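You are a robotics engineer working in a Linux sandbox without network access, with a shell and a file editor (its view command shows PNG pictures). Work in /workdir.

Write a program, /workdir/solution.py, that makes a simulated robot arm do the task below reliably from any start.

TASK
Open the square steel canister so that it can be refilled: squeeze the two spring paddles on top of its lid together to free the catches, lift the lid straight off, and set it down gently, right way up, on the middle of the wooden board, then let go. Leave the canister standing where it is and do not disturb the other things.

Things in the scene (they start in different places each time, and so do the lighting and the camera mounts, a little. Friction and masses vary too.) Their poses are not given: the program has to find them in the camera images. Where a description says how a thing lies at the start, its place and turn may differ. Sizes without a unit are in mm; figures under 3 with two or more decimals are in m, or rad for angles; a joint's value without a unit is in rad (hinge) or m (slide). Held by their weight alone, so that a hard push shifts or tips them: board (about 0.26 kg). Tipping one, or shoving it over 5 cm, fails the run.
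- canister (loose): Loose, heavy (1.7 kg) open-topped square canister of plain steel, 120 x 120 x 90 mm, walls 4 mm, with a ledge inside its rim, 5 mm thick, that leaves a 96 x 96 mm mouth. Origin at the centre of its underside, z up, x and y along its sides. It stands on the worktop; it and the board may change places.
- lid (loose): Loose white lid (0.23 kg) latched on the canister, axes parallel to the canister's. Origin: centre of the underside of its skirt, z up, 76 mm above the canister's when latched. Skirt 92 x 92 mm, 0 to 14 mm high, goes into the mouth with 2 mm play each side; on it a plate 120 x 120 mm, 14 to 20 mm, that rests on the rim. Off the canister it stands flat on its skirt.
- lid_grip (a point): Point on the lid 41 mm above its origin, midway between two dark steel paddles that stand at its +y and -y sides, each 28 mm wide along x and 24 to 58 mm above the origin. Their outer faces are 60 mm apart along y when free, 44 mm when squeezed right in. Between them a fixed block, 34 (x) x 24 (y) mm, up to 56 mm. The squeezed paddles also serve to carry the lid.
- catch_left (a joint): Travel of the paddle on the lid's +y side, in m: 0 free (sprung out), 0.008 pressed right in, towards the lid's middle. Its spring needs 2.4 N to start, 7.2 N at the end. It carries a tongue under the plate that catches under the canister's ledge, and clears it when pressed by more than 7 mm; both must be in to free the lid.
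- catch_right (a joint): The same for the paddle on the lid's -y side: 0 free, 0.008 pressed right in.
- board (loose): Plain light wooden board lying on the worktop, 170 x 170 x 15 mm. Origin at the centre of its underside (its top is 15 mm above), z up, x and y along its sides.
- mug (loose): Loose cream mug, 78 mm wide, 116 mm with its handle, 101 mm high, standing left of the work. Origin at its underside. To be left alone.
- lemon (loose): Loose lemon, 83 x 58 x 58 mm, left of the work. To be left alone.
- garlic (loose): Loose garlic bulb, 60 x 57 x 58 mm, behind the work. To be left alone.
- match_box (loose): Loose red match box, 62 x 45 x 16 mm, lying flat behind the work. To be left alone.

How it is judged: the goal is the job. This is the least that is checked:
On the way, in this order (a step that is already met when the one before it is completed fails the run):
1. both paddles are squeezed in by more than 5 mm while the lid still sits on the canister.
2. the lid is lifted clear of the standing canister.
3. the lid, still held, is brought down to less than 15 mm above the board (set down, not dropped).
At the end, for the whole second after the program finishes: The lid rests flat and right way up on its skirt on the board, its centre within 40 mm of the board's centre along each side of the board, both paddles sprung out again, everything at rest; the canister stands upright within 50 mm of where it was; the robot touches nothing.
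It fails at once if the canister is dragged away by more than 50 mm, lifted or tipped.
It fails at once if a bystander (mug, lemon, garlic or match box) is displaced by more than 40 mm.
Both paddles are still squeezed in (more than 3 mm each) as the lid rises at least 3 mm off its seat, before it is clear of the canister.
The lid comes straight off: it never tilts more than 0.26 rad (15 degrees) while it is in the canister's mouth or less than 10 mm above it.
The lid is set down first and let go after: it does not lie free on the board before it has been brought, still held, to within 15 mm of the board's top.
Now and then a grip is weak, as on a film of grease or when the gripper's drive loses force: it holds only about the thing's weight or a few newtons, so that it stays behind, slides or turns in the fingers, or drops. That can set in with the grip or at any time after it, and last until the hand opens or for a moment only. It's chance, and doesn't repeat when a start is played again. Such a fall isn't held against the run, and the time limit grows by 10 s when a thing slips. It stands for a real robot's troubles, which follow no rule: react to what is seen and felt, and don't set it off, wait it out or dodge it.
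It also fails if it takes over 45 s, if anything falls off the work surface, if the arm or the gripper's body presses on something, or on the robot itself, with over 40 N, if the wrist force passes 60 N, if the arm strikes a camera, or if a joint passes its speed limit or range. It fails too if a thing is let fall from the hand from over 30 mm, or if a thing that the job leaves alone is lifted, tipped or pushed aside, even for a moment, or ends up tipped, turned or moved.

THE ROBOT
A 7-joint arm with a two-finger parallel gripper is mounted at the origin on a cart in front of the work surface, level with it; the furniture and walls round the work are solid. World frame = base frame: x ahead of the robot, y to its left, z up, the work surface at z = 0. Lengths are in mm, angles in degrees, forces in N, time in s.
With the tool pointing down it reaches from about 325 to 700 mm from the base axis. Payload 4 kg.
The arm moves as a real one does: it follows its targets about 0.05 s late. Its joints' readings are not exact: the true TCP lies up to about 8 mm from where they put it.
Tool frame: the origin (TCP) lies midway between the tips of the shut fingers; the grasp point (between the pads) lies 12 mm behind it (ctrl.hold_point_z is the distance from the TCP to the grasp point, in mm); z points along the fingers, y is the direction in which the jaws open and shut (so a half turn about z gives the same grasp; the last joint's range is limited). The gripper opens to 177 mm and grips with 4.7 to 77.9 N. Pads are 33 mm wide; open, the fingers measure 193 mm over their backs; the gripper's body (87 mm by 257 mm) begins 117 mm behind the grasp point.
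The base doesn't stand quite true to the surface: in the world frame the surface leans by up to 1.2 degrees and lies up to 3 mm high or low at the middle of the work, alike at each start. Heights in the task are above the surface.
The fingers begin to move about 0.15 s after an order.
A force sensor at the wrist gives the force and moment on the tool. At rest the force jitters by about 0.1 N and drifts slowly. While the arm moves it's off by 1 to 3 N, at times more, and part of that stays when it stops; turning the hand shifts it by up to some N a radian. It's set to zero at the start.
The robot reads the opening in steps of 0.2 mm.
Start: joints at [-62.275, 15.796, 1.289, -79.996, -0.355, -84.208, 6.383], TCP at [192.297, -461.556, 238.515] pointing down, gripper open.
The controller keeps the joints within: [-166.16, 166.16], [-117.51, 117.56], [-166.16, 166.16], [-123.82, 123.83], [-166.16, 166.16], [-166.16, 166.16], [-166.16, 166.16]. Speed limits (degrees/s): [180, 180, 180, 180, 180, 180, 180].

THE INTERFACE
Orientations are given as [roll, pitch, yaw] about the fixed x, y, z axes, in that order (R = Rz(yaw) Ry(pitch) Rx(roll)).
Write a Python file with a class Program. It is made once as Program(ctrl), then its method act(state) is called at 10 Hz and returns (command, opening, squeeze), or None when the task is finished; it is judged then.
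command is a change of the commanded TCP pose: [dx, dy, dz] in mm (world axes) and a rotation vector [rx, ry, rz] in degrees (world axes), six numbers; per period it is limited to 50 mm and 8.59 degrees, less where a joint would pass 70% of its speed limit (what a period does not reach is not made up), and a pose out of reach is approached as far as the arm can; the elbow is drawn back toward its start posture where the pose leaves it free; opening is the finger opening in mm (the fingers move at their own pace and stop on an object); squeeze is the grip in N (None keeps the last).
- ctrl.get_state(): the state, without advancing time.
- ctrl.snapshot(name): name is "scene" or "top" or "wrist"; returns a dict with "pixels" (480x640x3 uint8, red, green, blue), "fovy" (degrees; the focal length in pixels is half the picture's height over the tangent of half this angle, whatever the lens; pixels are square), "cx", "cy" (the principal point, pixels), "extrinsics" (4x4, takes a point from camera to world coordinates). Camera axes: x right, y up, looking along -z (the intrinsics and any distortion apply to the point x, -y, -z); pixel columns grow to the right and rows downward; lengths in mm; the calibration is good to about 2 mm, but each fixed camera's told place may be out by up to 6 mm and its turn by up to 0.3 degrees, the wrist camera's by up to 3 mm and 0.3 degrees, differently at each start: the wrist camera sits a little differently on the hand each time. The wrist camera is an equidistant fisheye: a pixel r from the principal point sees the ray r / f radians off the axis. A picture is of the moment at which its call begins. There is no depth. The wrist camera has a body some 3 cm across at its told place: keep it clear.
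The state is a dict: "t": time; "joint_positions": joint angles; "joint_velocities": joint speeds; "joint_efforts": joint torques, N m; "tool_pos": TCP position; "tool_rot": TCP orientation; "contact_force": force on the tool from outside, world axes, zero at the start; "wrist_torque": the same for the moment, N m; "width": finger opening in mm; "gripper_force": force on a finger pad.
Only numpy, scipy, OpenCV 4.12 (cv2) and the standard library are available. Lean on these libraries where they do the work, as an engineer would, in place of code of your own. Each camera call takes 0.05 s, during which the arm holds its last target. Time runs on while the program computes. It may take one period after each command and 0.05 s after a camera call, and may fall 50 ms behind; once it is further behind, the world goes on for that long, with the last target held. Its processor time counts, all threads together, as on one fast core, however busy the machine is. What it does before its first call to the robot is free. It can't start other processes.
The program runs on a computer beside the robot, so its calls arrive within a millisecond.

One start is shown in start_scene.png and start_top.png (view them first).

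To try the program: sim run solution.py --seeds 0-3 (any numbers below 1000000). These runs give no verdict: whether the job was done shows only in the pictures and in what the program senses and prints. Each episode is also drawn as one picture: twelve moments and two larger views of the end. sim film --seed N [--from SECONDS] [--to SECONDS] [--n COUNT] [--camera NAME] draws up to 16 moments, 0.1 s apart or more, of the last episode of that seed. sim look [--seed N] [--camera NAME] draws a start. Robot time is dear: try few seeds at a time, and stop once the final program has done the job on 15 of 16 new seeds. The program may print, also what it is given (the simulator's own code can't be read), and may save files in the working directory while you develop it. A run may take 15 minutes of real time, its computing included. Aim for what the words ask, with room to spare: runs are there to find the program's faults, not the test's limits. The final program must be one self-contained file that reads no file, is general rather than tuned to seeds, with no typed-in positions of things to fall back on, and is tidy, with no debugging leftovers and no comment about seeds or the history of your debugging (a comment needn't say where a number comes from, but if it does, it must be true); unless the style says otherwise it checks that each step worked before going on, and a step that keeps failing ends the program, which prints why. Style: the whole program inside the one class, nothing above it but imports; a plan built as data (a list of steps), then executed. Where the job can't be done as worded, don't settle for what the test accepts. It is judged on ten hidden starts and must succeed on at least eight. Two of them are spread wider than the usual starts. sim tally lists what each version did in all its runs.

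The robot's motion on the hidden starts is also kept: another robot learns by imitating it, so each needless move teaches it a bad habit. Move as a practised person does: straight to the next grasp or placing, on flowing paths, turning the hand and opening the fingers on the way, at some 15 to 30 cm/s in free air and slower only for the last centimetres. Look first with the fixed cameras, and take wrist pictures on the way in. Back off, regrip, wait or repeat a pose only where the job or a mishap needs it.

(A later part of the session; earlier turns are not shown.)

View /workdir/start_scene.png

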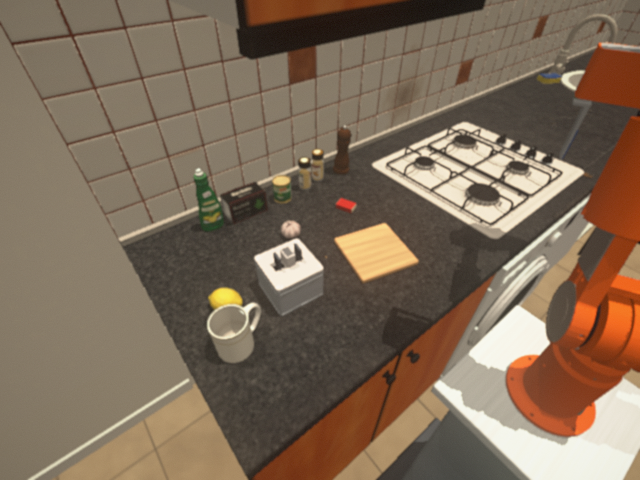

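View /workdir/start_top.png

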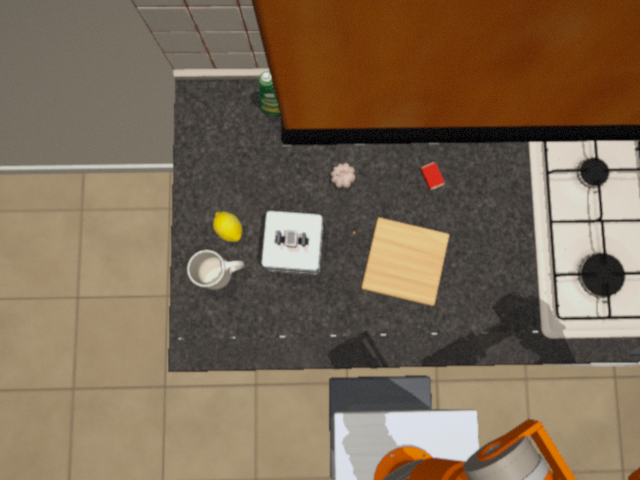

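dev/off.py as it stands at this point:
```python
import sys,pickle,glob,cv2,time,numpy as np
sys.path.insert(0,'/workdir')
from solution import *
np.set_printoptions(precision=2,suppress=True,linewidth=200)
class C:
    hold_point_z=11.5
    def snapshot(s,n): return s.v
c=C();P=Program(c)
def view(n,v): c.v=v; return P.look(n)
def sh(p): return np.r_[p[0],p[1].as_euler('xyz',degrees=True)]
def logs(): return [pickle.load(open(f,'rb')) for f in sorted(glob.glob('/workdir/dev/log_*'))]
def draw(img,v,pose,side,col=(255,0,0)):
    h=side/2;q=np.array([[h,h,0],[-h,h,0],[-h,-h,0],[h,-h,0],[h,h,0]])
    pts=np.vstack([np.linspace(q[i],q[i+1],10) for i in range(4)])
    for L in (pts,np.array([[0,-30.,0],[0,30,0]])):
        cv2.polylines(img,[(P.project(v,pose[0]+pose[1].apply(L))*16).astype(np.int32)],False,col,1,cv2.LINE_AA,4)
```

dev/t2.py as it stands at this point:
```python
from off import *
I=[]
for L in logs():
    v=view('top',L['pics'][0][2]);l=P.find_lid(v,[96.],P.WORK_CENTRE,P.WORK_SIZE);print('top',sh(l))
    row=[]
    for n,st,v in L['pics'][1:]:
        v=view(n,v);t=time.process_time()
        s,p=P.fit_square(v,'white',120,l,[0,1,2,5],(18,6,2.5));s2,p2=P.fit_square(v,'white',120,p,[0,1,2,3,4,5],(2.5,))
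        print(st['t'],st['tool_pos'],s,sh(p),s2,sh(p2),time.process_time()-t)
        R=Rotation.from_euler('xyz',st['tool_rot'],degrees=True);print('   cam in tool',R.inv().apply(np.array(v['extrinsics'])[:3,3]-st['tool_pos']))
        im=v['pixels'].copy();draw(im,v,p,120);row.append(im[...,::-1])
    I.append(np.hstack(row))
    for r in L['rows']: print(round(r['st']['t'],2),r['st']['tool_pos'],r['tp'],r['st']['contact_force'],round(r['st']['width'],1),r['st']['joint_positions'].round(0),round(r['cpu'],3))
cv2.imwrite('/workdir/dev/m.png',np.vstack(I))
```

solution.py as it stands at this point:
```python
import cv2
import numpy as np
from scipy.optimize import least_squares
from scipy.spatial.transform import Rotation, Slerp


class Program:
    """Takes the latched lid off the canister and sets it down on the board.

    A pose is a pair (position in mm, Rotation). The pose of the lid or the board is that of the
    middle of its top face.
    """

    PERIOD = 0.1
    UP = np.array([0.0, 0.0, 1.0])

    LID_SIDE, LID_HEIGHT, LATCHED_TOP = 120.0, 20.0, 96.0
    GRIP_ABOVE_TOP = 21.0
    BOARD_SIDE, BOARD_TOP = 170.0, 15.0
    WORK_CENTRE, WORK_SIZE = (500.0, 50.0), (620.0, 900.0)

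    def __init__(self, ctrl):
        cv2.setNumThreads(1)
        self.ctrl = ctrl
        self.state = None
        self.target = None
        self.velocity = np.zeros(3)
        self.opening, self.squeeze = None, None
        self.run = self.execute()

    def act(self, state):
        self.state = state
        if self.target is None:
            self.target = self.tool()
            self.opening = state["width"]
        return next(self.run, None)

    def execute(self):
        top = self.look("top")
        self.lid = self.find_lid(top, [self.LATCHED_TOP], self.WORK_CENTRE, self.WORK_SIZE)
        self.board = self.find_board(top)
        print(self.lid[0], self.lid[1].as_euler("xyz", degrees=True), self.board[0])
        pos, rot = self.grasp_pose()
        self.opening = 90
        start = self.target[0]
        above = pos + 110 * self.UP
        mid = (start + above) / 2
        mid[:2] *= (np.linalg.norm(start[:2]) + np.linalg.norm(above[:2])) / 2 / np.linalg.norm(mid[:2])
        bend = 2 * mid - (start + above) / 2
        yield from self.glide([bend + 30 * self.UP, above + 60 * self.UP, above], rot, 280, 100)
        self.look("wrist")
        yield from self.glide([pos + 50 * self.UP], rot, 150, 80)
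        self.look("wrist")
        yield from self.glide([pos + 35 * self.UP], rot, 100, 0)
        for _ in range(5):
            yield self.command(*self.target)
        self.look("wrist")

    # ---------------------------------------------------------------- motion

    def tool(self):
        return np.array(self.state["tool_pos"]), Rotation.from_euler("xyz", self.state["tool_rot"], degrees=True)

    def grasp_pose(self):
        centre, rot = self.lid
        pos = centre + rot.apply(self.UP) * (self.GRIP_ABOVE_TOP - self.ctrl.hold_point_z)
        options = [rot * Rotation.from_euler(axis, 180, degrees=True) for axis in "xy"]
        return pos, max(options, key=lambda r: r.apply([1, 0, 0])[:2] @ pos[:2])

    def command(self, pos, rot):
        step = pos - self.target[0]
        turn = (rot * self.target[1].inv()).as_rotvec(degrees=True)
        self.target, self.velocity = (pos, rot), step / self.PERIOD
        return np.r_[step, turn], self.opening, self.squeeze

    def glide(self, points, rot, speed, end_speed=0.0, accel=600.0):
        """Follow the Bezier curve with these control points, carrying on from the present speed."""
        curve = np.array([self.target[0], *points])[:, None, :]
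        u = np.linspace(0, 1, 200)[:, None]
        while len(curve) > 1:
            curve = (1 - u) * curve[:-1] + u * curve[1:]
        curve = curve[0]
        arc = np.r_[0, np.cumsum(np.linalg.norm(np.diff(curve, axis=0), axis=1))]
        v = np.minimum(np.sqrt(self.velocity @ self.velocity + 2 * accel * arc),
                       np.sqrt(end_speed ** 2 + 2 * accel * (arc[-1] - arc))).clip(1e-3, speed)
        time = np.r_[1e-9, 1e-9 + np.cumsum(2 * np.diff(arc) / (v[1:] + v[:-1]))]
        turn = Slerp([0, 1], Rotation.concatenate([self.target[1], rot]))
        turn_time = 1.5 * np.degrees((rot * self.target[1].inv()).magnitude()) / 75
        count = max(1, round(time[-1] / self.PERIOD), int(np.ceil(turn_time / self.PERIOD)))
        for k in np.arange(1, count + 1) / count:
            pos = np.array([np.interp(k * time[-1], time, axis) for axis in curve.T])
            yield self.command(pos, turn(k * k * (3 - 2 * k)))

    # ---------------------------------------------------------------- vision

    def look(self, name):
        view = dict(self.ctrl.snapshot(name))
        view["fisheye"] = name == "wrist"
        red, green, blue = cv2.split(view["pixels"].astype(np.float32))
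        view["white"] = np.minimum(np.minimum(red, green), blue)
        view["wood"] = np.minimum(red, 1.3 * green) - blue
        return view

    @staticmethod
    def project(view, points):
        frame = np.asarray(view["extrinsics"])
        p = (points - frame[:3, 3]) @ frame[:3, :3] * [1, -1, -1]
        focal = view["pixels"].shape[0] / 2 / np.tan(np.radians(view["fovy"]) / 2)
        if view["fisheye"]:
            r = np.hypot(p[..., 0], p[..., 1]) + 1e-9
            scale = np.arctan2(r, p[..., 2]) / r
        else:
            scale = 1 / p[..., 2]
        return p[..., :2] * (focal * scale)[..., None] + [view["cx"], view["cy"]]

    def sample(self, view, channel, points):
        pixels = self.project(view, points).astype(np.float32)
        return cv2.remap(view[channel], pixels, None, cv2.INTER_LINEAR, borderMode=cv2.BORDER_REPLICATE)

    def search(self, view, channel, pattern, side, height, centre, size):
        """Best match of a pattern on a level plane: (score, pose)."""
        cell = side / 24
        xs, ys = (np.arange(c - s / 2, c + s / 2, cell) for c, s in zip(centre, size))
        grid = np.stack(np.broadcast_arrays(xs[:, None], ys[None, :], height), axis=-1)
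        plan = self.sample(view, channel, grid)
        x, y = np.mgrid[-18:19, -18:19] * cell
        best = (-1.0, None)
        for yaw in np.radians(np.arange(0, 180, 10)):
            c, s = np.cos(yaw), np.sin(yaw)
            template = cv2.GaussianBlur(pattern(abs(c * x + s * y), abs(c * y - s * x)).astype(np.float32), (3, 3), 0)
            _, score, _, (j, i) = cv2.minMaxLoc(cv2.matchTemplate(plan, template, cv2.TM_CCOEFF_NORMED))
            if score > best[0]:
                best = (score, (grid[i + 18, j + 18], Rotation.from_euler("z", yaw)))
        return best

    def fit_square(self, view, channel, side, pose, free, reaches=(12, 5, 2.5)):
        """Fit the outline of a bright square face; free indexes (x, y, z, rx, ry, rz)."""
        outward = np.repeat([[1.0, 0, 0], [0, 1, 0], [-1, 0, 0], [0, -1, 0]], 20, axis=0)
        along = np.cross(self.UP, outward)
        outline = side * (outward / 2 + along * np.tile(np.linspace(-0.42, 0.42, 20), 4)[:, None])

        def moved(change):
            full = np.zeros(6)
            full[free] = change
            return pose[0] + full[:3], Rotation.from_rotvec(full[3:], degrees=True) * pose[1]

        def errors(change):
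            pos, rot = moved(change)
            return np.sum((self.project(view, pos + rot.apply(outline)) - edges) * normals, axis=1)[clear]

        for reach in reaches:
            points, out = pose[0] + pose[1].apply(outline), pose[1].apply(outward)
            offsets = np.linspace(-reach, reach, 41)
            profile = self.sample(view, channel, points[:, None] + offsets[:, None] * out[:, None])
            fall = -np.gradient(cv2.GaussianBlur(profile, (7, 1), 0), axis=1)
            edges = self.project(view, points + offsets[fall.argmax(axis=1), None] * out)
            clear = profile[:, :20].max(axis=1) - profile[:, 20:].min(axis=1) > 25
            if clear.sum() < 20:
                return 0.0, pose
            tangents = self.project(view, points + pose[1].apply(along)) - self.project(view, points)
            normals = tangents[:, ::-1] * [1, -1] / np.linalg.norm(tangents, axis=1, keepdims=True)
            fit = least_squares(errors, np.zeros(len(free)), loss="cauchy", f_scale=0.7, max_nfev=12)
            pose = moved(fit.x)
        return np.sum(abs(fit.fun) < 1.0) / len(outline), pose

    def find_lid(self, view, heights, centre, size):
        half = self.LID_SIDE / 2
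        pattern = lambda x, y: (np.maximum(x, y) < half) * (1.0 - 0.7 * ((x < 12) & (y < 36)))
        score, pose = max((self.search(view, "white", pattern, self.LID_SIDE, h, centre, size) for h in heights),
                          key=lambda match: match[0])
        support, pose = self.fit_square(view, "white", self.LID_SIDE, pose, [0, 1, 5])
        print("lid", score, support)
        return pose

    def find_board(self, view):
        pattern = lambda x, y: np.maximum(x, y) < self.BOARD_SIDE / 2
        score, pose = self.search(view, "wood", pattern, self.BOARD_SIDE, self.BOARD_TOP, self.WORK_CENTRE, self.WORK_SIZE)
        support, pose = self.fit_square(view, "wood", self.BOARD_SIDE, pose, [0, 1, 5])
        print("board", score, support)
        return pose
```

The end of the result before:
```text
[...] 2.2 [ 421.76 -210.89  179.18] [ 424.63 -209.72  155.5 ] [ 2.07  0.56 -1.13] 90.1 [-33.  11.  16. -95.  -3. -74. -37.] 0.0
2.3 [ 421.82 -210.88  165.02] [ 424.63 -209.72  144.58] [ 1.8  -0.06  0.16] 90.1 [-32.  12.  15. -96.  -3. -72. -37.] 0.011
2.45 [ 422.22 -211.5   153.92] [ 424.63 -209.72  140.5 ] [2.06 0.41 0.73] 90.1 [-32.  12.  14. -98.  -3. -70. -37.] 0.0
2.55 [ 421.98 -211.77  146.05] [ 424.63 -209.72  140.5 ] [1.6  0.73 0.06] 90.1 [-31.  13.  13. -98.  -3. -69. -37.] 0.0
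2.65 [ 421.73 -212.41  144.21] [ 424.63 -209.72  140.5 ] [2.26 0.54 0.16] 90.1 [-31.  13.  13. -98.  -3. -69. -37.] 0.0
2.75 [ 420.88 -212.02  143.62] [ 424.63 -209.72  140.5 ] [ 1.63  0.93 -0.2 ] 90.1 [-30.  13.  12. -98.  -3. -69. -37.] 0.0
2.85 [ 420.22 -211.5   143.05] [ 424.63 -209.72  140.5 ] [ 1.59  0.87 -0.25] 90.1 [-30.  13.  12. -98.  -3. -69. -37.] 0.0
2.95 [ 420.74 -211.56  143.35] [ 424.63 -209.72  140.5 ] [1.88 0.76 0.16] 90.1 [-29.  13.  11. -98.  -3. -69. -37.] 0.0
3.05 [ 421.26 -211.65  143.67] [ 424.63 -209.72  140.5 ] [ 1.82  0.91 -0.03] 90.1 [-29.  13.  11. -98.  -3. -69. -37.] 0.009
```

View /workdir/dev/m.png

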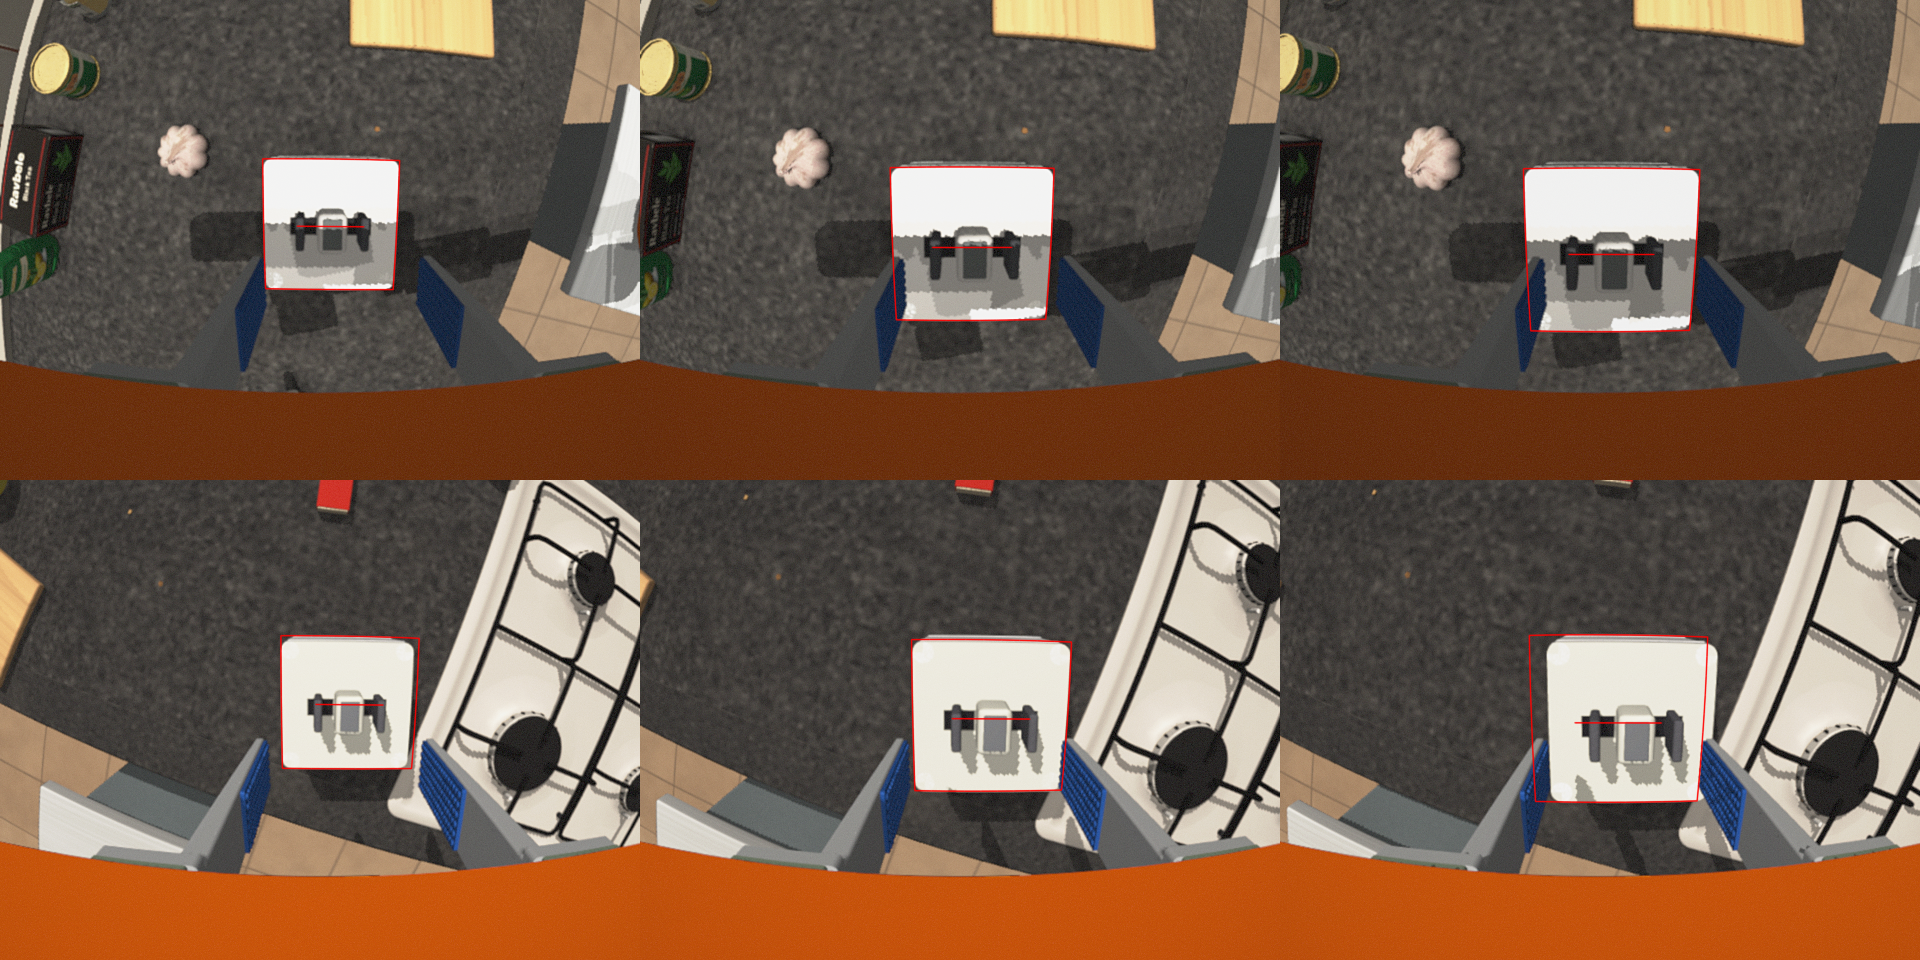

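```bash
cd /workdir; cat > dev/t3.py <<'E'
from off import *
I=[]
for L in logs():
    n,st,v=L['pics'][2];v=view(n,v)
    R=Rotation.from_euler('xyz',st['tool_rot'],degrees=True);w=st['width']/2
    px=v['pixels'].astype(int);m=(px[...,2]>px[...,0]*1.5+8).astype(np.uint8)
    im=cv2.resize(v['pixels'][140:390,220:480],None,fx=3.6,fy=3.6,interpolation=cv2.INTER_CUBIC)
    cs,_=cv2.findContours(m,cv2.RETR_EXTERNAL,cv2.CHAIN_APPROX_NONE)
    for cc in cs:
        if cv2.contourArea(cc)>200: cv2.polylines(im,[((cc-[220,140]+.5)*3.6).astype(np.int32)],True,(0,255,0))
    for s in (-1,1):
        q=np.array([[16.5,s*w,0],[-16.5,s*w,0],[-16.5,s*w,-45],[16.5,s*w,-45]])
        cv2.polylines(im,[((P.project(v,st['tool_pos']+R.apply(q))-[220,140]+.5)*3.6).astype(np.int32)],True,(255,0,0))
    I.append(im[...,::-1]); print(v['white'][150:172,330])
cv2.imwrite('/workdir/dev/m.png',np.hstack(I))
for f in sorted(glob.glob('/workdir/dev/p_*')):
    d=pickle.load(open(f,'rb'));px=d['wrist']['pixels'].astype(int);m=(px[...,2]>px[...,0]*1.5+8).astype(np.uint8)
    n,l,s,cen=cv2.connectedComponentsWithStats(m);print([(s[i],cen[i]) for i in range(1,n) if s[i,4]>200])
E
python3 dev/t3.py
```

View /workdir/dev/m.png

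```text
[ 61.  59.  63.  61.  62.  64.  60.  57.  58.  53.  56.  80. 105. 108. 130. 139. 165. 231. 245. 243. 243. 242.]
[ 59.  61.  53.  54.  86. 156. 200. 160. 148. 182. 199. 190. 207. 224. 225. 226. 224. 224. 224. 224. 223. 223.]
[(array([ 136,  260,   59,  107, 3286], dtype=int32), array([164.87, 311.38]))]
[(array([ 142,  261,   57,  109, 3223], dtype=int32), array([169.85, 313.02])), (array([ 485,  260,   68,  102, 3632], dtype=int32), array([518.47, 308.55]))]
```

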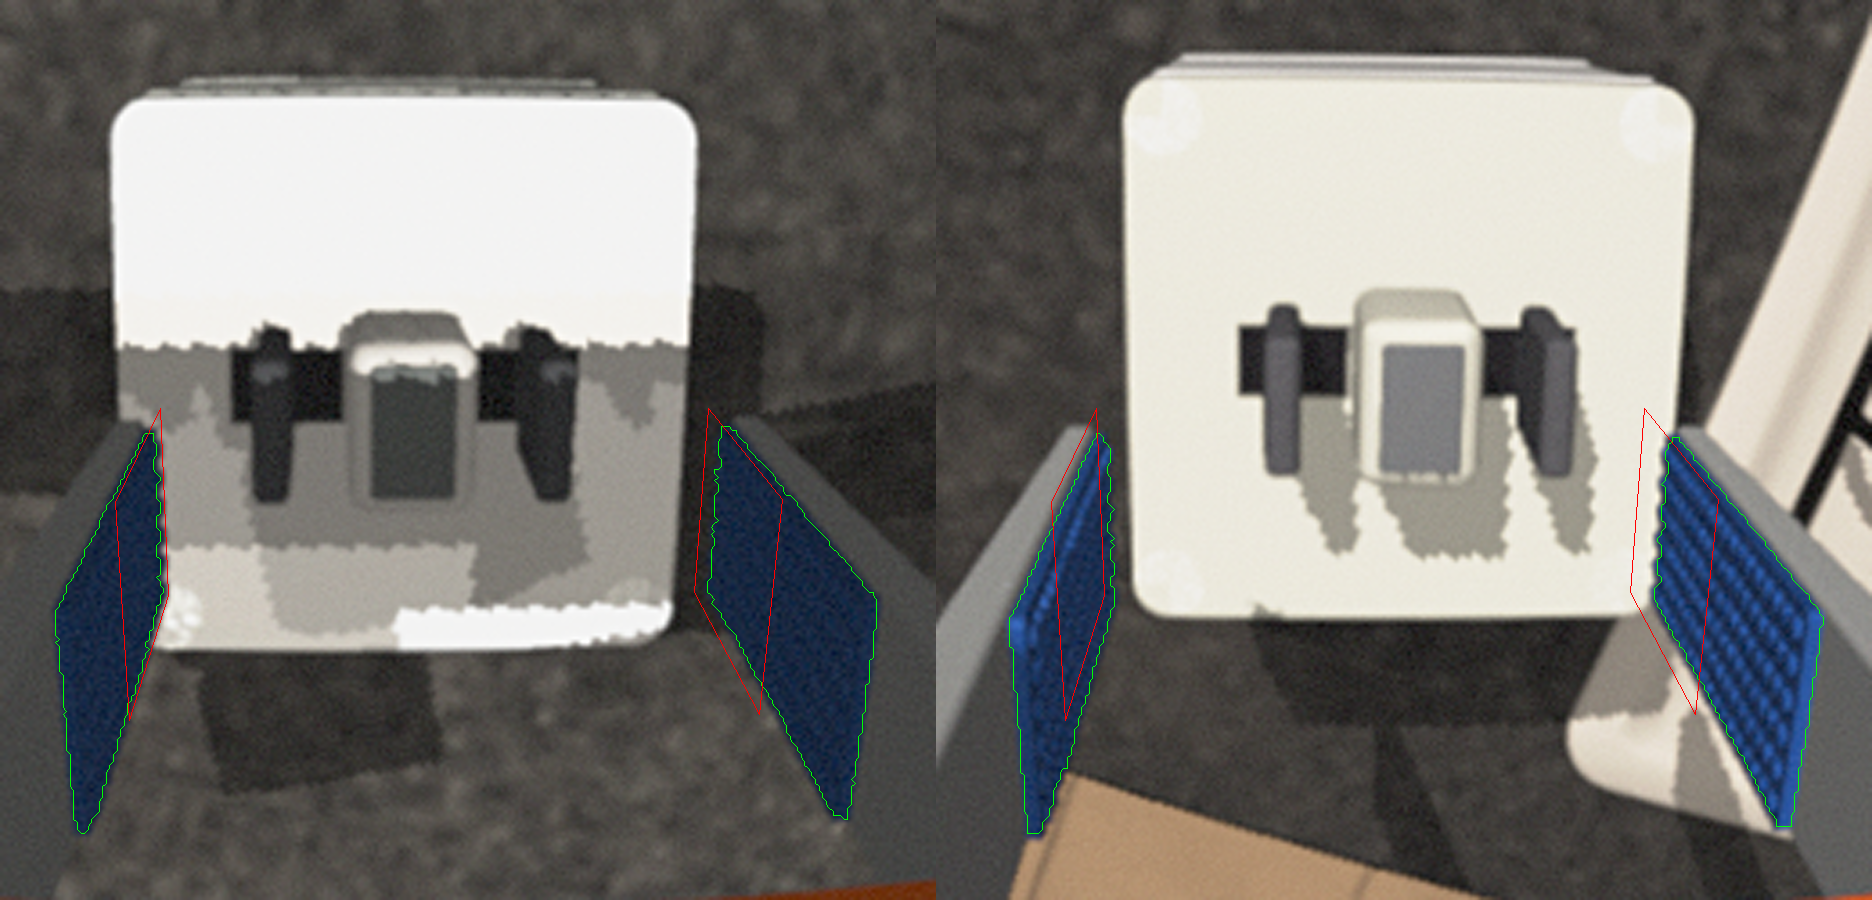

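```bash
cd /workdir; cat > solution.py <<'E'
import cv2
import numpy as np
from scipy.ndimage import gaussian_filter1d
from scipy.optimize import least_squares
from scipy.spatial.transform import Rotation, Slerp


class Program:
    """Takes the latched lid off the canister and sets it down on the board.

    A pose is a pair (position in mm, Rotation); for the lid and the board it is that of the middle
    of the top face. Each step of the plan is a generator that yields one command per period and
    returns None if it worked, or else the reason why it did not.
    """

    PERIOD = 0.1
    UP = np.array([0.0, 0.0, 1.0])
    MAX_FAILURES = 3

    # The things, in mm.
    LID_SIDE, LID_HEIGHT, LATCHED_TOP = 120.0, 20.0, 96.0
    GRIP_ABOVE_TOP = 22.0
    SQUEEZED_WIDTH = 44.0
    CANISTER_HEIGHT = 90.0
    BOARD_SIDE, BOARD_HEIGHT = 170.0, 15.0
    SEARCH_AREA = ((190.0, 810.0), (-420.0, 520.0))

    # The hand: openings in mm, forces in N, speeds in mm/s.
    LOOK_OPENING, CLEAR_OPENING, SHUT_OPENING = 100.0, 76.0, 30.0
    GRIP_FORCE, TOUCH_FORCE, BUMP_FORCE = 30.0, 3.0, 12.0
    FAST, NEAR, TOUCH_SPEED = 280.0, 110.0, 25.0

    def __init__(self, ctrl):
        cv2.setNumThreads(1)
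        self.ctrl = ctrl
        self.state = self.step = None
        self.target = self.last_target = None
        self.velocity = np.zeros(3)
        self.opening = None
        self.touching = False
        self.lid = self.board = self.canister = None
        self.seated = True
        self.in_hand = None
        self.camera_error = 0.0

        # (step, what to do if it fails, the step to go on with after that)
        self.plan = [
            (self.survey, self.hold, self.survey),
            (self.reach, self.find_lid_again, self.reach),
            (self.squeeze, self.let_go, self.squeeze),
            (self.lift, self.find_lid_again, self.reach),
            (self.carry, self.find_lid_again, self.reach),
            (self.set_down, self.find_lid_again, self.reach),
            (self.let_go, self.hold, self.let_go),
            (self.withdraw, self.find_lid_again, self.reach),
        ]
        self.commands = self.execute()

    def act(self, state):
        self.state = state
        if self.target is None:
            self.target = self.last_target = self.tool()
            self.opening = state["width"]
        elif not self.touching:
            self.track_target()
        return next(self.commands, None)

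    def execute(self):
        steps = [step for step, _, _ in self.plan]
        failures = [0] * len(steps)
        index = 0
        while index < len(steps):
            step, remedy, resume = self.plan[index]
            self.step = step.__name__
            fault = yield from step()
            if fault is None:
                index += 1
                continue
            print(f"{self.state['t']:.1f} s, {step.__name__}: {fault}")
            failures[index] += 1
            fault = (yield from remedy()) if failures[index] <= self.MAX_FAILURES else "it keeps failing"
            if fault:
                print(f"Giving up at {step.__name__}: {fault}")
                return
            index = steps.index(resume)
        print("The lid is off and stands on the board.")

    # ---------------------------------------------------------------- steps

    def survey(self):
        """Find the lid and the board with the top camera."""
        view = self.look("top")
        self.lid = self.find_lid(view, [self.LATCHED_TOP], self.SEARCH_AREA, "xy")
        self.board = self.find_board(view)
        if self.lid is None or self.board is None:
            return f"the {'lid' if self.lid is None else 'board'} is not to be seen"
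        self.canister = self.lid[0] - self.LATCHED_TOP * self.UP
        print("top", self.lid[0], self.board[0])
        yield from ()

    def reach(self):
        """Swing over the lid and go down round the paddles, aiming with the wrist camera."""
        self.opening = self.LOOK_OPENING
        pos, rot = self.grasp_pose()
        yield from self.glide(self.swing(pos + 85 * self.UP), rot, self.FAST, self.NEAR)
        view = self.look("wrist", calibrate=True)
        if not self.aim(view):
            return "the wrist camera does not see the lid"

        self.opening = self.CLEAR_OPENING
        pos, rot = self.grasp_pose()
        yield from self.glide([pos - rot.apply(self.UP) * 42], rot, 150, 80)
        self.aim(self.look("wrist"))

        pos, rot = self.grasp_pose()
        free = self.force()
        way = [pos - rot.apply(self.UP) * 25, pos]
        bumped = lambda: np.linalg.norm(self.force() - free) > self.BUMP_FORCE
        if (yield from self.glide(way, rot, 90, until=bumped)):
            return "the fingers bumped into something"

    def squeeze(self):
        """Press both paddles right in, giving way to any sideways push."""
        self.opening = self.SHUT_OPENING
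        yield from self.hold(2)
        self.touching = True
        free = self.force()
        for _ in range(10):
            pos, rot = self.target
            across = rot.apply([0, 1, 0])
            push = (self.force() - free) @ across
            if self.squeezed() and self.state["gripper_force"] > self.GRIP_FORCE / 2 and abs(push) < 4:
                self.in_hand = self.relative(self.tool(), self.lid)
                return None
            give = np.clip(0.15 * (push - np.clip(push, -1.5, 1.5)), -1, 1)
            yield self.command(pos + give * across, rot)
        return f"the fingers stopped at {self.state['width']:.1f} mm"

    def lift(self):
        """Draw the lid straight up, and see that it comes along."""
        start, rot = self.target
        rest, free = self.lid[0][2], self.force()
        stuck = lambda: not self.squeezed() or (free - self.force())[2] > self.BUMP_FORCE
        if (yield from self.glide([start + 18 * self.UP], rot, 70, 70, accel=300, until=stuck)):
            fault = "the catches are not free"
        else:
            slip = self.check_hold()
            if slip is None or slip < 4:
                self.touching = self.seated = False
                return None
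            fault = f"the lid slid {slip:.0f} mm in the fingers"
        raised = self.compose(self.target, self.in_hand)[0][2] - rest
        yield from self.lower(max(raised - 1, 0), 60)
        return fault

    def carry(self):
        """Take the lid over the canister's rim and down to just above the board."""
        start = self.target[0]
        pos, rot = self.place_pose()
        end = pos + 22 * self.UP
        cruise = max(start[2], end[2]) + 10
        if self.passes_canister(start, end):
            cruise = max(cruise, pos[2] - self.board[0][2] + self.canister[2] + self.CANISTER_HEIGHT + 35)
        way = [np.r_[start[:2], cruise], np.r_[end[:2], cruise], end]
        if (yield from self.glide(way, rot, self.FAST, 60, rounding=18, until=self.empty)):
            return "the lid fell out of the hand"

    def set_down(self):
        """Lower the lid until the board is felt."""
        slip = self.check_hold()
        pos, rot = self.place_pose()
        yield from self.glide([pos + 10 * self.UP], rot, 60, self.TOUCH_SPEED, until=self.empty)
        landed = yield from self.lower(28, self.TOUCH_SPEED)
        if self.empty():
            return "the lid fell out of the hand"
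        if not landed:
            return "the board was not felt"
        self.lid = self.compose(self.tool(), self.in_hand)

    def let_go(self):
        """Open the fingers clear of the paddles."""
        self.opening = self.CLEAR_OPENING
        for _ in range(15):
            yield from self.hold()
            if self.state["width"] > self.CLEAR_OPENING - 10:
                self.touching = False
                return None
        return "the fingers do not open"

    def withdraw(self):
        """Rise clear of the lid and see that it stands flat on the middle of the board."""
        pos, rot = self.target
        yield from self.glide([pos + 75 * self.UP], rot, 200)
        lid = self.find_lid(self.look("wrist"), [self.lid[0][2]], self.around(self.lid[0], 60), "all")
        if lid is None:
            return "the lid is not where it was put"
        offset = self.relative(self.board, lid)[0]
        print("final", offset, self.tilt(lid))
        if max(abs(offset[:2])) > 25 or self.tilt(lid) > 8:
            return "the lid does not stand flat on the middle of the board"

    def find_lid_again(self):
        """Open the hand, rise, and look for the lid on the canister, the board or the worktop."""
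        yield from self.glide([self.target[0] + 0.12 * self.velocity], self.target[1], self.FAST, accel=1200)
        yield from self.let_go()
        pos, rot = self.target
        floor = self.canister[2]
        heights = floor + np.array([self.LID_HEIGHT, self.BOARD_HEIGHT + self.LID_HEIGHT, self.LATCHED_TOP])
        lookout = np.r_[self.lid[0][:2], heights[-1] + 110]
        yield from self.glide([np.r_[pos[:2], max(pos[2], lookout[2] - 50)], lookout], rot, self.FAST)
        for camera in ("wrist", "top", "scene"):
            lid = self.find_lid(self.look(camera), heights, self.around(lookout, 200), "all" if camera == "wrist" else "xy")
            if lid is not None:
                self.lid = lid
                return None
        return "the lid is nowhere to be seen right way up"

    # ---------------------------------------------------------------- the hand and the lid

    def tool(self):
        return np.array(self.state["tool_pos"]), Rotation.from_euler("xyz", self.state["tool_rot"], degrees=True)

    def force(self):
        return np.array(self.state["contact_force"])

    def squeezed(self):
        return abs(self.state["width"] - self.SQUEEZED_WIDTH) < 1.6

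    def empty(self):
        """Whether the fingers have shut past the paddles; until then the lid is taken to move with them."""
        if self.state["width"] < self.SQUEEZED_WIDTH - 4:
            return True
        self.lid = self.compose(self.tool(), self.in_hand)
        return False

    def aim(self, view):
        """Update the lid's pose from a wrist picture; False if it is not seen."""
        lid = self.find_lid(view, [self.lid[0][2]], self.around(self.lid[0], 50), "xyz" if self.seated else "all")
        if lid is None:
            return False
        if self.seated:
            # The top camera's error is much the same at the board as at the lid.
            self.board = (self.board[0] + lid[0] - self.lid[0], self.board[1])
            self.canister = lid[0] - self.LATCHED_TOP * self.UP
        print("aim", lid[0], lid[1].as_euler("xyz", degrees=True), self.camera_error)
        self.lid = lid
        return True

    def check_hold(self):
        """Measure how the lid lies in the hand; returns how far it has slid, or None if it is not seen."""
        view, tool = self.look("wrist"), self.tool()
        expected = self.compose(tool, self.in_hand)
        support, lid = self.fit_lid(view, expected, "all")
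        print("hold", support, lid[0] - expected[0], self.tilt(lid))
        if support < 0.4:
            return None
        self.in_hand = self.relative(tool, lid)
        return np.linalg.norm(lid[0] - expected[0])

    def grasp_pose(self):
        """The grasp on the paddles that takes the least turning and keeps the last joint in range."""
        centre, rot = self.lid
        pos = centre + rot.apply(self.UP) * (self.GRIP_ABOVE_TOP - self.ctrl.hold_point_z)
        here, now = self.tool()

        def cost(option):
            turn = self.wrap(self.heading(option.apply([1, 0, 0])) - self.heading(now.apply([1, 0, 0])), 360)
            joint = [self.state["joint_positions"][-1] + self.heading(p) - self.heading(here) - turn
                     for p in (pos, self.board[0])]
            return abs(turn) + 20 * max(np.abs(joint).max() - 125, 0)

        options = [rot * Rotation.from_euler(axis, 180, degrees=True) for axis in "xy"]
        return pos, min(options, key=cost)

    def place_pose(self):
        """The tool pose that stands the lid on the board's middle, turned just enough not to overhang."""
        yaw = self.heading(self.compose(self.target, self.in_hand)[1].apply([1, 0, 0]))
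        skew = self.wrap(yaw - self.heading(self.board[1].apply([1, 0, 0])), 90)
        rot = Rotation.from_euler("z", yaw - skew + np.clip(skew, -20, 20), degrees=True) * self.in_hand[1].inv()
        return self.board[0] + self.LID_HEIGHT * self.UP - rot.apply(self.in_hand[0]), rot

    def passes_canister(self, start, end):
        way = np.linspace(start[:2], end[:2], 20)
        return np.linalg.norm(way - self.canister[:2], axis=1).min() < np.sqrt(2) * self.LID_SIDE

    # ---------------------------------------------------------------- motion

    def track_target(self):
        """Correct the idea of the commanded pose from where the arm, a little late, really is."""
        (pos, rot), (last_pos, last_rot), (tool_pos, tool_rot) = self.target, self.last_target, self.tool()
        late, gain = 0.4, 0.25
        shift = gain * (tool_pos - pos - late * (last_pos - pos))
        turn = gain * ((tool_rot * rot.inv()).as_rotvec() - late * (last_rot * rot.inv()).as_rotvec())
        self.target = (pos + shift, Rotation.from_rotvec(turn) * rot)

    def command(self, pos, rot):
        step = pos - self.target[0]
        turn = (rot * self.target[1].inv()).as_rotvec(degrees=True)
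        self.last_target, self.target = self.target, (pos, rot)
        self.velocity = step / self.PERIOD
        return np.r_[step, turn], self.opening, self.GRIP_FORCE

    def hold(self, periods=1):
        pose = self.target
        for _ in range(periods):
            yield self.command(*pose)

    def swing(self, end):
        """Way points round the robot's base that end coming down onto the given point."""
        start, over = self.target[0], end + 35 * self.UP
        if np.linalg.norm(end[:2] - start[:2]) < 120:
            return [end]
        radius = np.linspace(np.linalg.norm(start[:2]), np.linalg.norm(over[:2]), 12)
        angle = np.radians(np.linspace(self.heading(start), self.heading(over), 12))
        arc = np.c_[radius * np.cos(angle), radius * np.sin(angle), np.linspace(start[2], over[2], 12)]
        return [*arc[1:], end]

    def glide(self, way, rot, speed, end_speed=0.0, accel=600.0, rounding=22.0, until=None):
        """Pass the way points on a rounded path, going on from the present speed; True if until() stopped it."""
        corners = np.array([self.target[0], *way])
        along = np.r_[0, np.cumsum(np.linalg.norm(np.diff(corners, axis=0), axis=1) + 1e-6)]
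        if along[-1] < 0.1:
            return False
        count = 200
        path = np.array([np.interp(np.linspace(0, along[-1], count), along, axis) for axis in corners.T]).T
        path = np.pad(path, ((count, count), (0, 0)), "reflect", reflect_type="odd")
        path = gaussian_filter1d(path, count * min(rounding / along[-1], 0.15), axis=0)[count:-count]

        lengths = np.linalg.norm(np.diff(path, axis=0), axis=1) + 1e-9
        arc = np.r_[0, np.cumsum(lengths)]
        bend = np.linalg.norm(np.gradient(np.gradient(path, arc, axis=0), arc, axis=0), axis=1)
        limit = np.minimum(speed ** 2, 1.5 * accel / (bend + 1e-9))
        limit[0], limit[-1] = self.velocity @ self.velocity, end_speed ** 2
        speeds = np.sqrt((limit + 2 * accel * abs(arc[:, None] - arc)).min(axis=1))
        times = np.r_[0, np.cumsum(2 * lengths / (speeds[1:] + speeds[:-1]))]

        turn = Slerp([0, 1], Rotation.concatenate([self.target[1], rot]))
        degrees = np.degrees((rot * self.target[1].inv()).magnitude())
        periods = max(1, round(times[-1] / self.PERIOD), int(np.ceil(degrees / 5)))
        for share in np.arange(1, periods + 1) / periods:
            pos = np.array([np.interp(share * times[-1], times, axis) for axis in path.T])
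            yield self.command(pos, turn(share ** 2 * (3 - 2 * share)))
            if until and until():
                return True
        return False

    def lower(self, depth, speed):
        """Go down by at most this depth; True if something was touched."""
        self.touching = True
        pos, rot = self.target
        free = self.force()[2]
        touched = lambda: self.force()[2] - free > self.TOUCH_FORCE
        if not (yield from self.glide([pos - depth * self.UP], rot, speed, until=lambda: touched() or self.empty())):
            return False
        yield self.command(self.tool()[0], rot)
        return True

    # ---------------------------------------------------------------- geometry

    @staticmethod
    def compose(frame, pose):
        return frame[0] + frame[1].apply(pose[0]), frame[1] * pose[1]

    @staticmethod
    def relative(frame, pose):
        return frame[1].inv().apply(pose[0] - frame[0]), frame[1].inv() * pose[1]

    @staticmethod
    def heading(vector):
        return np.degrees(np.arctan2(vector[1], vector[0]))

    @staticmethod
    def wrap(angle, period):
        return (angle + period / 2) % period - period / 2

    def tilt(self, pose):
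        return np.degrees(np.arccos(np.clip(pose[1].apply(self.UP)[2], -1, 1)))

    def around(self, point, margin):
        """The area to search for a lid that is within this margin of the point."""
        half = margin + 0.75 * self.LID_SIDE
        return [(c - half, c + half) for c in point[:2]]

    # ---------------------------------------------------------------- vision

    def look(self, camera, calibrate=False):
        view = dict(self.ctrl.snapshot(camera))
        red, green, blue = cv2.split(view["pixels"].astype(np.float32))
        view.update(white=np.minimum(np.minimum(red, green), blue), wood=np.minimum(red, 1.3 * green) - blue,
                    pad=blue - 1.15 * red, fisheye=camera == "wrist", extrinsics=np.array(view["extrinsics"], float))
        if calibrate:
            self.measure_camera_error(view)
        if camera == "wrist":
            view["extrinsics"][:3, 3] -= self.tool()[1].apply([0, self.camera_error, 0])
        return view

    def measure_camera_error(self, view):
        """How far to one side the wrist camera sees the middle between the tips of the blue pads."""
        pos, rot = self.tool()
        offsets = np.linspace(-7, 7, 57)
        edges = []
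        for side in (-1, 1):
            x, y = np.meshgrid(np.linspace(-9, 6, 16), side * (self.state["width"] / 2 + offsets), indexing="ij")
            points = pos + np.dstack([x, y, np.zeros_like(x)]) @ rot.as_matrix().T
            rise = gaussian_filter1d(self.sample(view, "pad", points).mean(axis=0), 2, order=1)
            edges.append(side * offsets[rise.argmax()])
        print("pads", edges)
        if abs(edges[1] - edges[0]) < 5:
            self.camera_error = np.mean(edges)

    @staticmethod
    def project(view, points):
        frame = view["extrinsics"]
        p = (points - frame[:3, 3]) @ frame[:3, :3] * [1, -1, -1]
        focal = view["pixels"].shape[0] / 2 / np.tan(np.radians(view["fovy"]) / 2)
        if view["fisheye"]:
            radius = np.hypot(p[..., 0], p[..., 1]) + 1e-9
            scale = np.arctan2(radius, p[..., 2]) / radius
        else:
            scale = 1 / p[..., 2]
        return p[..., :2] * (focal * scale)[..., None] + [view["cx"], view["cy"]]

    def sample(self, view, channel, points):
        pixels = self.project(view, points).astype(np.float32)
        return cv2.remap(view[channel], pixels, None, cv2.INTER_LINEAR, borderMode=cv2.BORDER_CONSTANT)

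    def match(self, view, channel, pattern, side, height, area):
        """The best match of a pattern on a level plane, as (score, pose)."""
        cell, half = side / 24, 18
        xs, ys = (np.arange(low, high, cell) for low, high in area)
        grid = np.stack(np.broadcast_arrays(xs[:, None], ys[None, :], height), axis=-1)
        plan = self.sample(view, channel, grid)
        x, y = np.mgrid[-half:half + 1, -half:half + 1] * cell
        best = (-np.inf, None)
        for yaw in np.radians(np.arange(0, 180, 10)):
            c, s = np.cos(yaw), np.sin(yaw)
            template = cv2.GaussianBlur(pattern(abs(c * x + s * y), abs(c * y - s * x)).astype(np.float32), (3, 3), 0)
            _, score, _, (j, i) = cv2.minMaxLoc(cv2.matchTemplate(plan, template, cv2.TM_CCOEFF_NORMED))
            if score > best[0]:
                best = (score, (grid[i + half, j + half], Rotation.from_euler("z", yaw)))
        return best

    def fit_square(self, view, channel, side, pose, freedom):
        """Fit a bright square face to its edges, as (share of the outline that agrees, pose).

        Besides the turn about the vertical, "xy" or "xyz" or "all" of the pose is free.
        """
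        free = {"xy": [0, 1, 5], "xyz": [0, 1, 2, 5], "all": [0, 1, 2, 3, 4, 5]}[freedom]
        outward = np.repeat([[1.0, 0, 0], [0, 1, 0], [-1, 0, 0], [0, -1, 0]], 20, axis=0)
        along = np.cross(self.UP, outward)
        outline = side * (outward / 2 + along * np.tile(np.linspace(-0.4, 0.4, 20), 4)[:, None])

        def moved(change):
            full = np.zeros(6)
            full[free] = change
            return pose[0] + full[:3], Rotation.from_rotvec(full[3:], degrees=True) * pose[1]

        def errors(change):
            pos, rot = moved(change)
            return (weights * np.sum((self.project(view, pos + rot.apply(outline)) - edges) * normals, axis=1))[sharp]

        for span in (12, 5, 2.5):
            points, out = pose[0] + pose[1].apply(outline), pose[1].apply(outward)
            offsets = np.linspace(-span, span, 41)
            profile = self.sample(view, channel, points[:, None] + offsets[:, None] * out[:, None])
            steepest = gaussian_filter1d(profile, 2, axis=1, order=1, mode="nearest").argmin(axis=1)
            edges = self.project(view, points + offsets[steepest, None] * out)
            sharp = profile[:, :20].max(axis=1) - profile[:, 20:].min(axis=1) > 25
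            if sharp.sum() < 20:
                return 0.0, pose
            tangents = self.project(view, points + pose[1].apply(along)) - self.project(view, points)
            normals = tangents[:, ::-1] * [1, -1] / np.linalg.norm(tangents, axis=1, keepdims=True)
            # An edge counts for less where the side face below it shows.
            weights = np.where(np.sum((view["extrinsics"][:3, 3] - points) * out, axis=1) > 0, 0.3, 1.0)
            fit = least_squares(errors, np.zeros(len(free)), loss="cauchy", f_scale=0.7, max_nfev=12)
            pose = moved(fit.x)
        return np.sum(abs(fit.fun) < 1.0) / len(outline), pose

    def fit_lid(self, view, pose, freedom):
        """Fit the lid's plate, taking it as level unless it clearly leans."""
        support, pose = self.fit_square(view, "white", self.LID_SIDE, pose, freedom)
        if freedom == "all" and self.tilt(pose) < 5:
            level = Rotation.from_euler("z", self.heading(pose[1].apply([1, 0, 0])), degrees=True)
            return self.fit_square(view, "white", self.LID_SIDE, (pose[0], level), "xyz")
        return support, pose

    def find_lid(self, view, heights, area, freedom):
        """The pose of the white plate with the dark row of paddles across it, or None."""
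        pattern = lambda x, y: (np.maximum(x, y) < self.LID_SIDE / 2) * (1.0 - 0.7 * ((x < 12) & (y < 36)))
        matches = [self.match(view, "white", pattern, self.LID_SIDE, height, area) for height in heights]
        score, pose = max(matches, key=lambda match: match[0])
        support, pose = self.fit_lid(view, pose, freedom)
        print("lid", score, support)
        return pose if score > 0.5 and support > 0.5 else None

    def find_board(self, view):
        pattern = lambda x, y: np.maximum(x, y) < self.BOARD_SIDE / 2
        score, pose = self.match(view, "wood", pattern, self.BOARD_SIDE, self.BOARD_HEIGHT, self.SEARCH_AREA)
        support, pose = self.fit_square(view, "wood", self.BOARD_SIDE, pose, "xy")
        return pose if score > 0.6 and support > 0.5 else None
E
cat > dev/t2.py <<'E'
from off import *
for L in logs():
    P.state=L['pics'][0][1]
    v=view('top',L['pics'][0][2]);l=P.find_lid(v,[96.],P.SEARCH_AREA,'xy');print('top',sh(l))
    for n,st,v in L['pics'][1:]:
        P.state=st;c.v=v;t=time.process_time();v=P.look(n,True)
        for fr in ('xyz','all'):
            p=P.find_lid(v,[96.],P.around(l[0],50),fr);print(sh(p),time.process_time()-t)
for f in sorted(glob.glob('/workdir/dev/p_*')):
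    d=pickle.load(open(f,'rb'));P.state=d['state'];c.v=d['wrist'];P.look('wrist',True)
E
python3 dev/t2.py
```

```text
lid 0.9590319991111755 1.0
top [512.   136.47  96.     0.     0.   105.36]
pads [np.float64(-0.25), np.float64(2.0)]
lid 0.8070987462997437 1.0
[512.91 131.88 100.23   0.     0.   104.59] 0.03979186999999995
lid 0.8070987462997437 1.0
[512.93 131.84 100.25   0.     0.   104.59] 0.09210184999999993
pads [np.float64(-0.5), np.float64(2.0)]
lid 0.7657226920127869 0.8875
[512.7  132.04  99.03   0.     0.   104.74] 0.047519275000000194
lid 0.7657226920127869 0.8875
[512.7  132.03  99.04   0.     0.   104.78] 0.10300360000000008
pads [np.float64(-0.5), np.float64(2.0)]
lid 0.7418724298477173 0.8875
[512.81 131.97  99.06   0.     0.   104.74] 0.045219397999999966
lid 0.7418724298477173 0.8875
[512.8  131.99  99.03   0.     0.   104.78] 0.1007466159999999
lid 0.7831842303276062 1.0
top [ 424.62 -209.72   96.      0.      0.     19.4 ]
pads [np.float64(2.0), np.float64(4.0)]
lid 0.7719516158103943 1.0
[ 430.84 -216.74   92.17    0.      0.     19.08] 0.04338682999999999
lid 0.7719516158103943 0.9
[ 434.84 -215.45   98.87    5.61    5.31   17.79] 0.07780131099999998
pads [np.float64(2.0), np.float64(4.0)]
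lid 0.7487522959709167 0.9125
[ 430.92 -216.57   91.25    0.      0.     19.13] 0.03704525100000011
lid 0.7487522959709167 0.6875
[ 434.84 -215.76   95.76    5.05    4.89   17.94] 0.08937623400000017
pads [np.float64(2.0), np.float64(4.0)]
lid 0.723461925983429 0.9
[ 431.35 -216.3    92.59    0.      0.     19.18] 0.0399352850000001
lid 0.723461925983429 0.7875
[ 435.65 -215.11   95.79   -0.74    6.98   19.63] 0.0850054950000001
pads [np.float64(-2.75), np.float64(1.5)]
pads [np.float64(-0.25), np.float64(4.75)]
```

```bash
cd /workdir; python3 - <<'E'
s=open('solution.py').read()
s=s.replace('''        for span in (12, 5, 2.5):
''','''        for span, least in ((12, 1.0), (5, 0.2), (3, 0.2)):
''')
s=s.replace('''            steepest = gaussian_filter1d(profile, 2, axis=1, order=1, mode="nearest").argmin(axis=1)
            edges = self.project(view, points + offsets[steepest, None] * out)
''','''            fall = -gaussian_filter1d(profile, 2, axis=1, order=1, mode="nearest")
            # At first the steepest fall, then the innermost: a side face may show beyond it.
            peaks = (fall >= least * fall.max(axis=1, keepdims=True)) & (fall >= np.roll(fall, -1, axis=1))
            edges = self.project(view, points + offsets[peaks.argmax(axis=1), None] * out)
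''')
s=s.replace("> 0, 0.3, 1.0)","> 0, 0.5, 1.0)")
s=s.replace('''        if freedom == "all" and self.tilt(pose) < 5:''','''        if freedom == "all": print("  raw tilt", pose[1].as_euler("xyz", degrees=True).round(1), support)
        if freedom == "all" and self.tilt(pose) < 5:''')
open('solution.py','w').write(s)
E
python3 dev/t2.py
```

```text
lid 0.9590319991111755 1.0
top [510.72 136.24  96.     0.     0.   105.03]
pads [np.float64(-0.25), np.float64(2.0)]
lid 0.8016843795776367 1.0
[512.93 131.77 100.36   0.     0.   104.61] 0.030521290000000034
  raw tilt [  0.   -0.7 104.6] 1.0
lid 0.8016843795776367 1.0
[512.95 131.73 100.44   0.     0.   104.58] 0.06190481300000017
pads [np.float64(-0.5), np.float64(2.0)]
lid 0.7717675566673279 0.875
[512.82 131.85  99.42   0.     0.   104.7 ] 0.025674981999999957
  raw tilt [ -1.2  -0.5 104.6] 0.875
lid 0.7717675566673279 0.875
[512.78 131.86  99.37   0.     0.   104.72] 0.05894153399999991
pads [np.float64(-0.5), np.float64(2.0)]
lid 0.746810257434845 0.875
[512.85 131.85  99.25   0.     0.   104.73] 0.02523271299999985
  raw tilt [ -1.2  -0.4 104.5] 0.875
lid 0.746810257434845 0.875
[512.85 131.85  99.22   0.     0.   104.73] 0.0554933259999999
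lid 0.7831842303276062 1.0
top [ 424.17 -209.16   96.      0.      0.     19.63]
pads [np.float64(2.0), np.float64(4.0)]
lid 0.7742042541503906 0.9875
[ 430.2  -217.06   90.82    0.      0.     19.17] 0.035334325
  raw tilt [ 0.2 -1.3 19.2] 1.0
lid 0.7742042541503906 0.9875
[ 430.22 -217.05   90.9     0.      0.     19.14] 0.08752497999999997
pads [np.float64(2.0), np.float64(4.0)]
lid 0.754280149936676 0.9
[ 430.22 -216.84   90.11    0.      0.     19.1 ] 0.038473704999999914
  raw tilt [ 0.8 -1.2 19. ] 0.9
lid 0.754280149936676 0.9125
[ 430.23 -216.84   90.1     0.      0.     19.07] 0.09590293599999988
pads [np.float64(2.0), np.float64(4.0)]
lid 0.7201370000839233 0.9
[ 430.41 -216.61   91.24    0.      0.     19.05] 0.03510303299999995
  raw tilt [-0.1 -1.2 19.1] 0.8875
lid 0.7201370000839233 0.9
[ 430.42 -216.6    91.23    0.      0.     19.07] 0.09056123999999999
pads [np.float64(-2.75), np.float64(1.5)]
pads [np.float64(-0.25), np.float64(4.75)]
```

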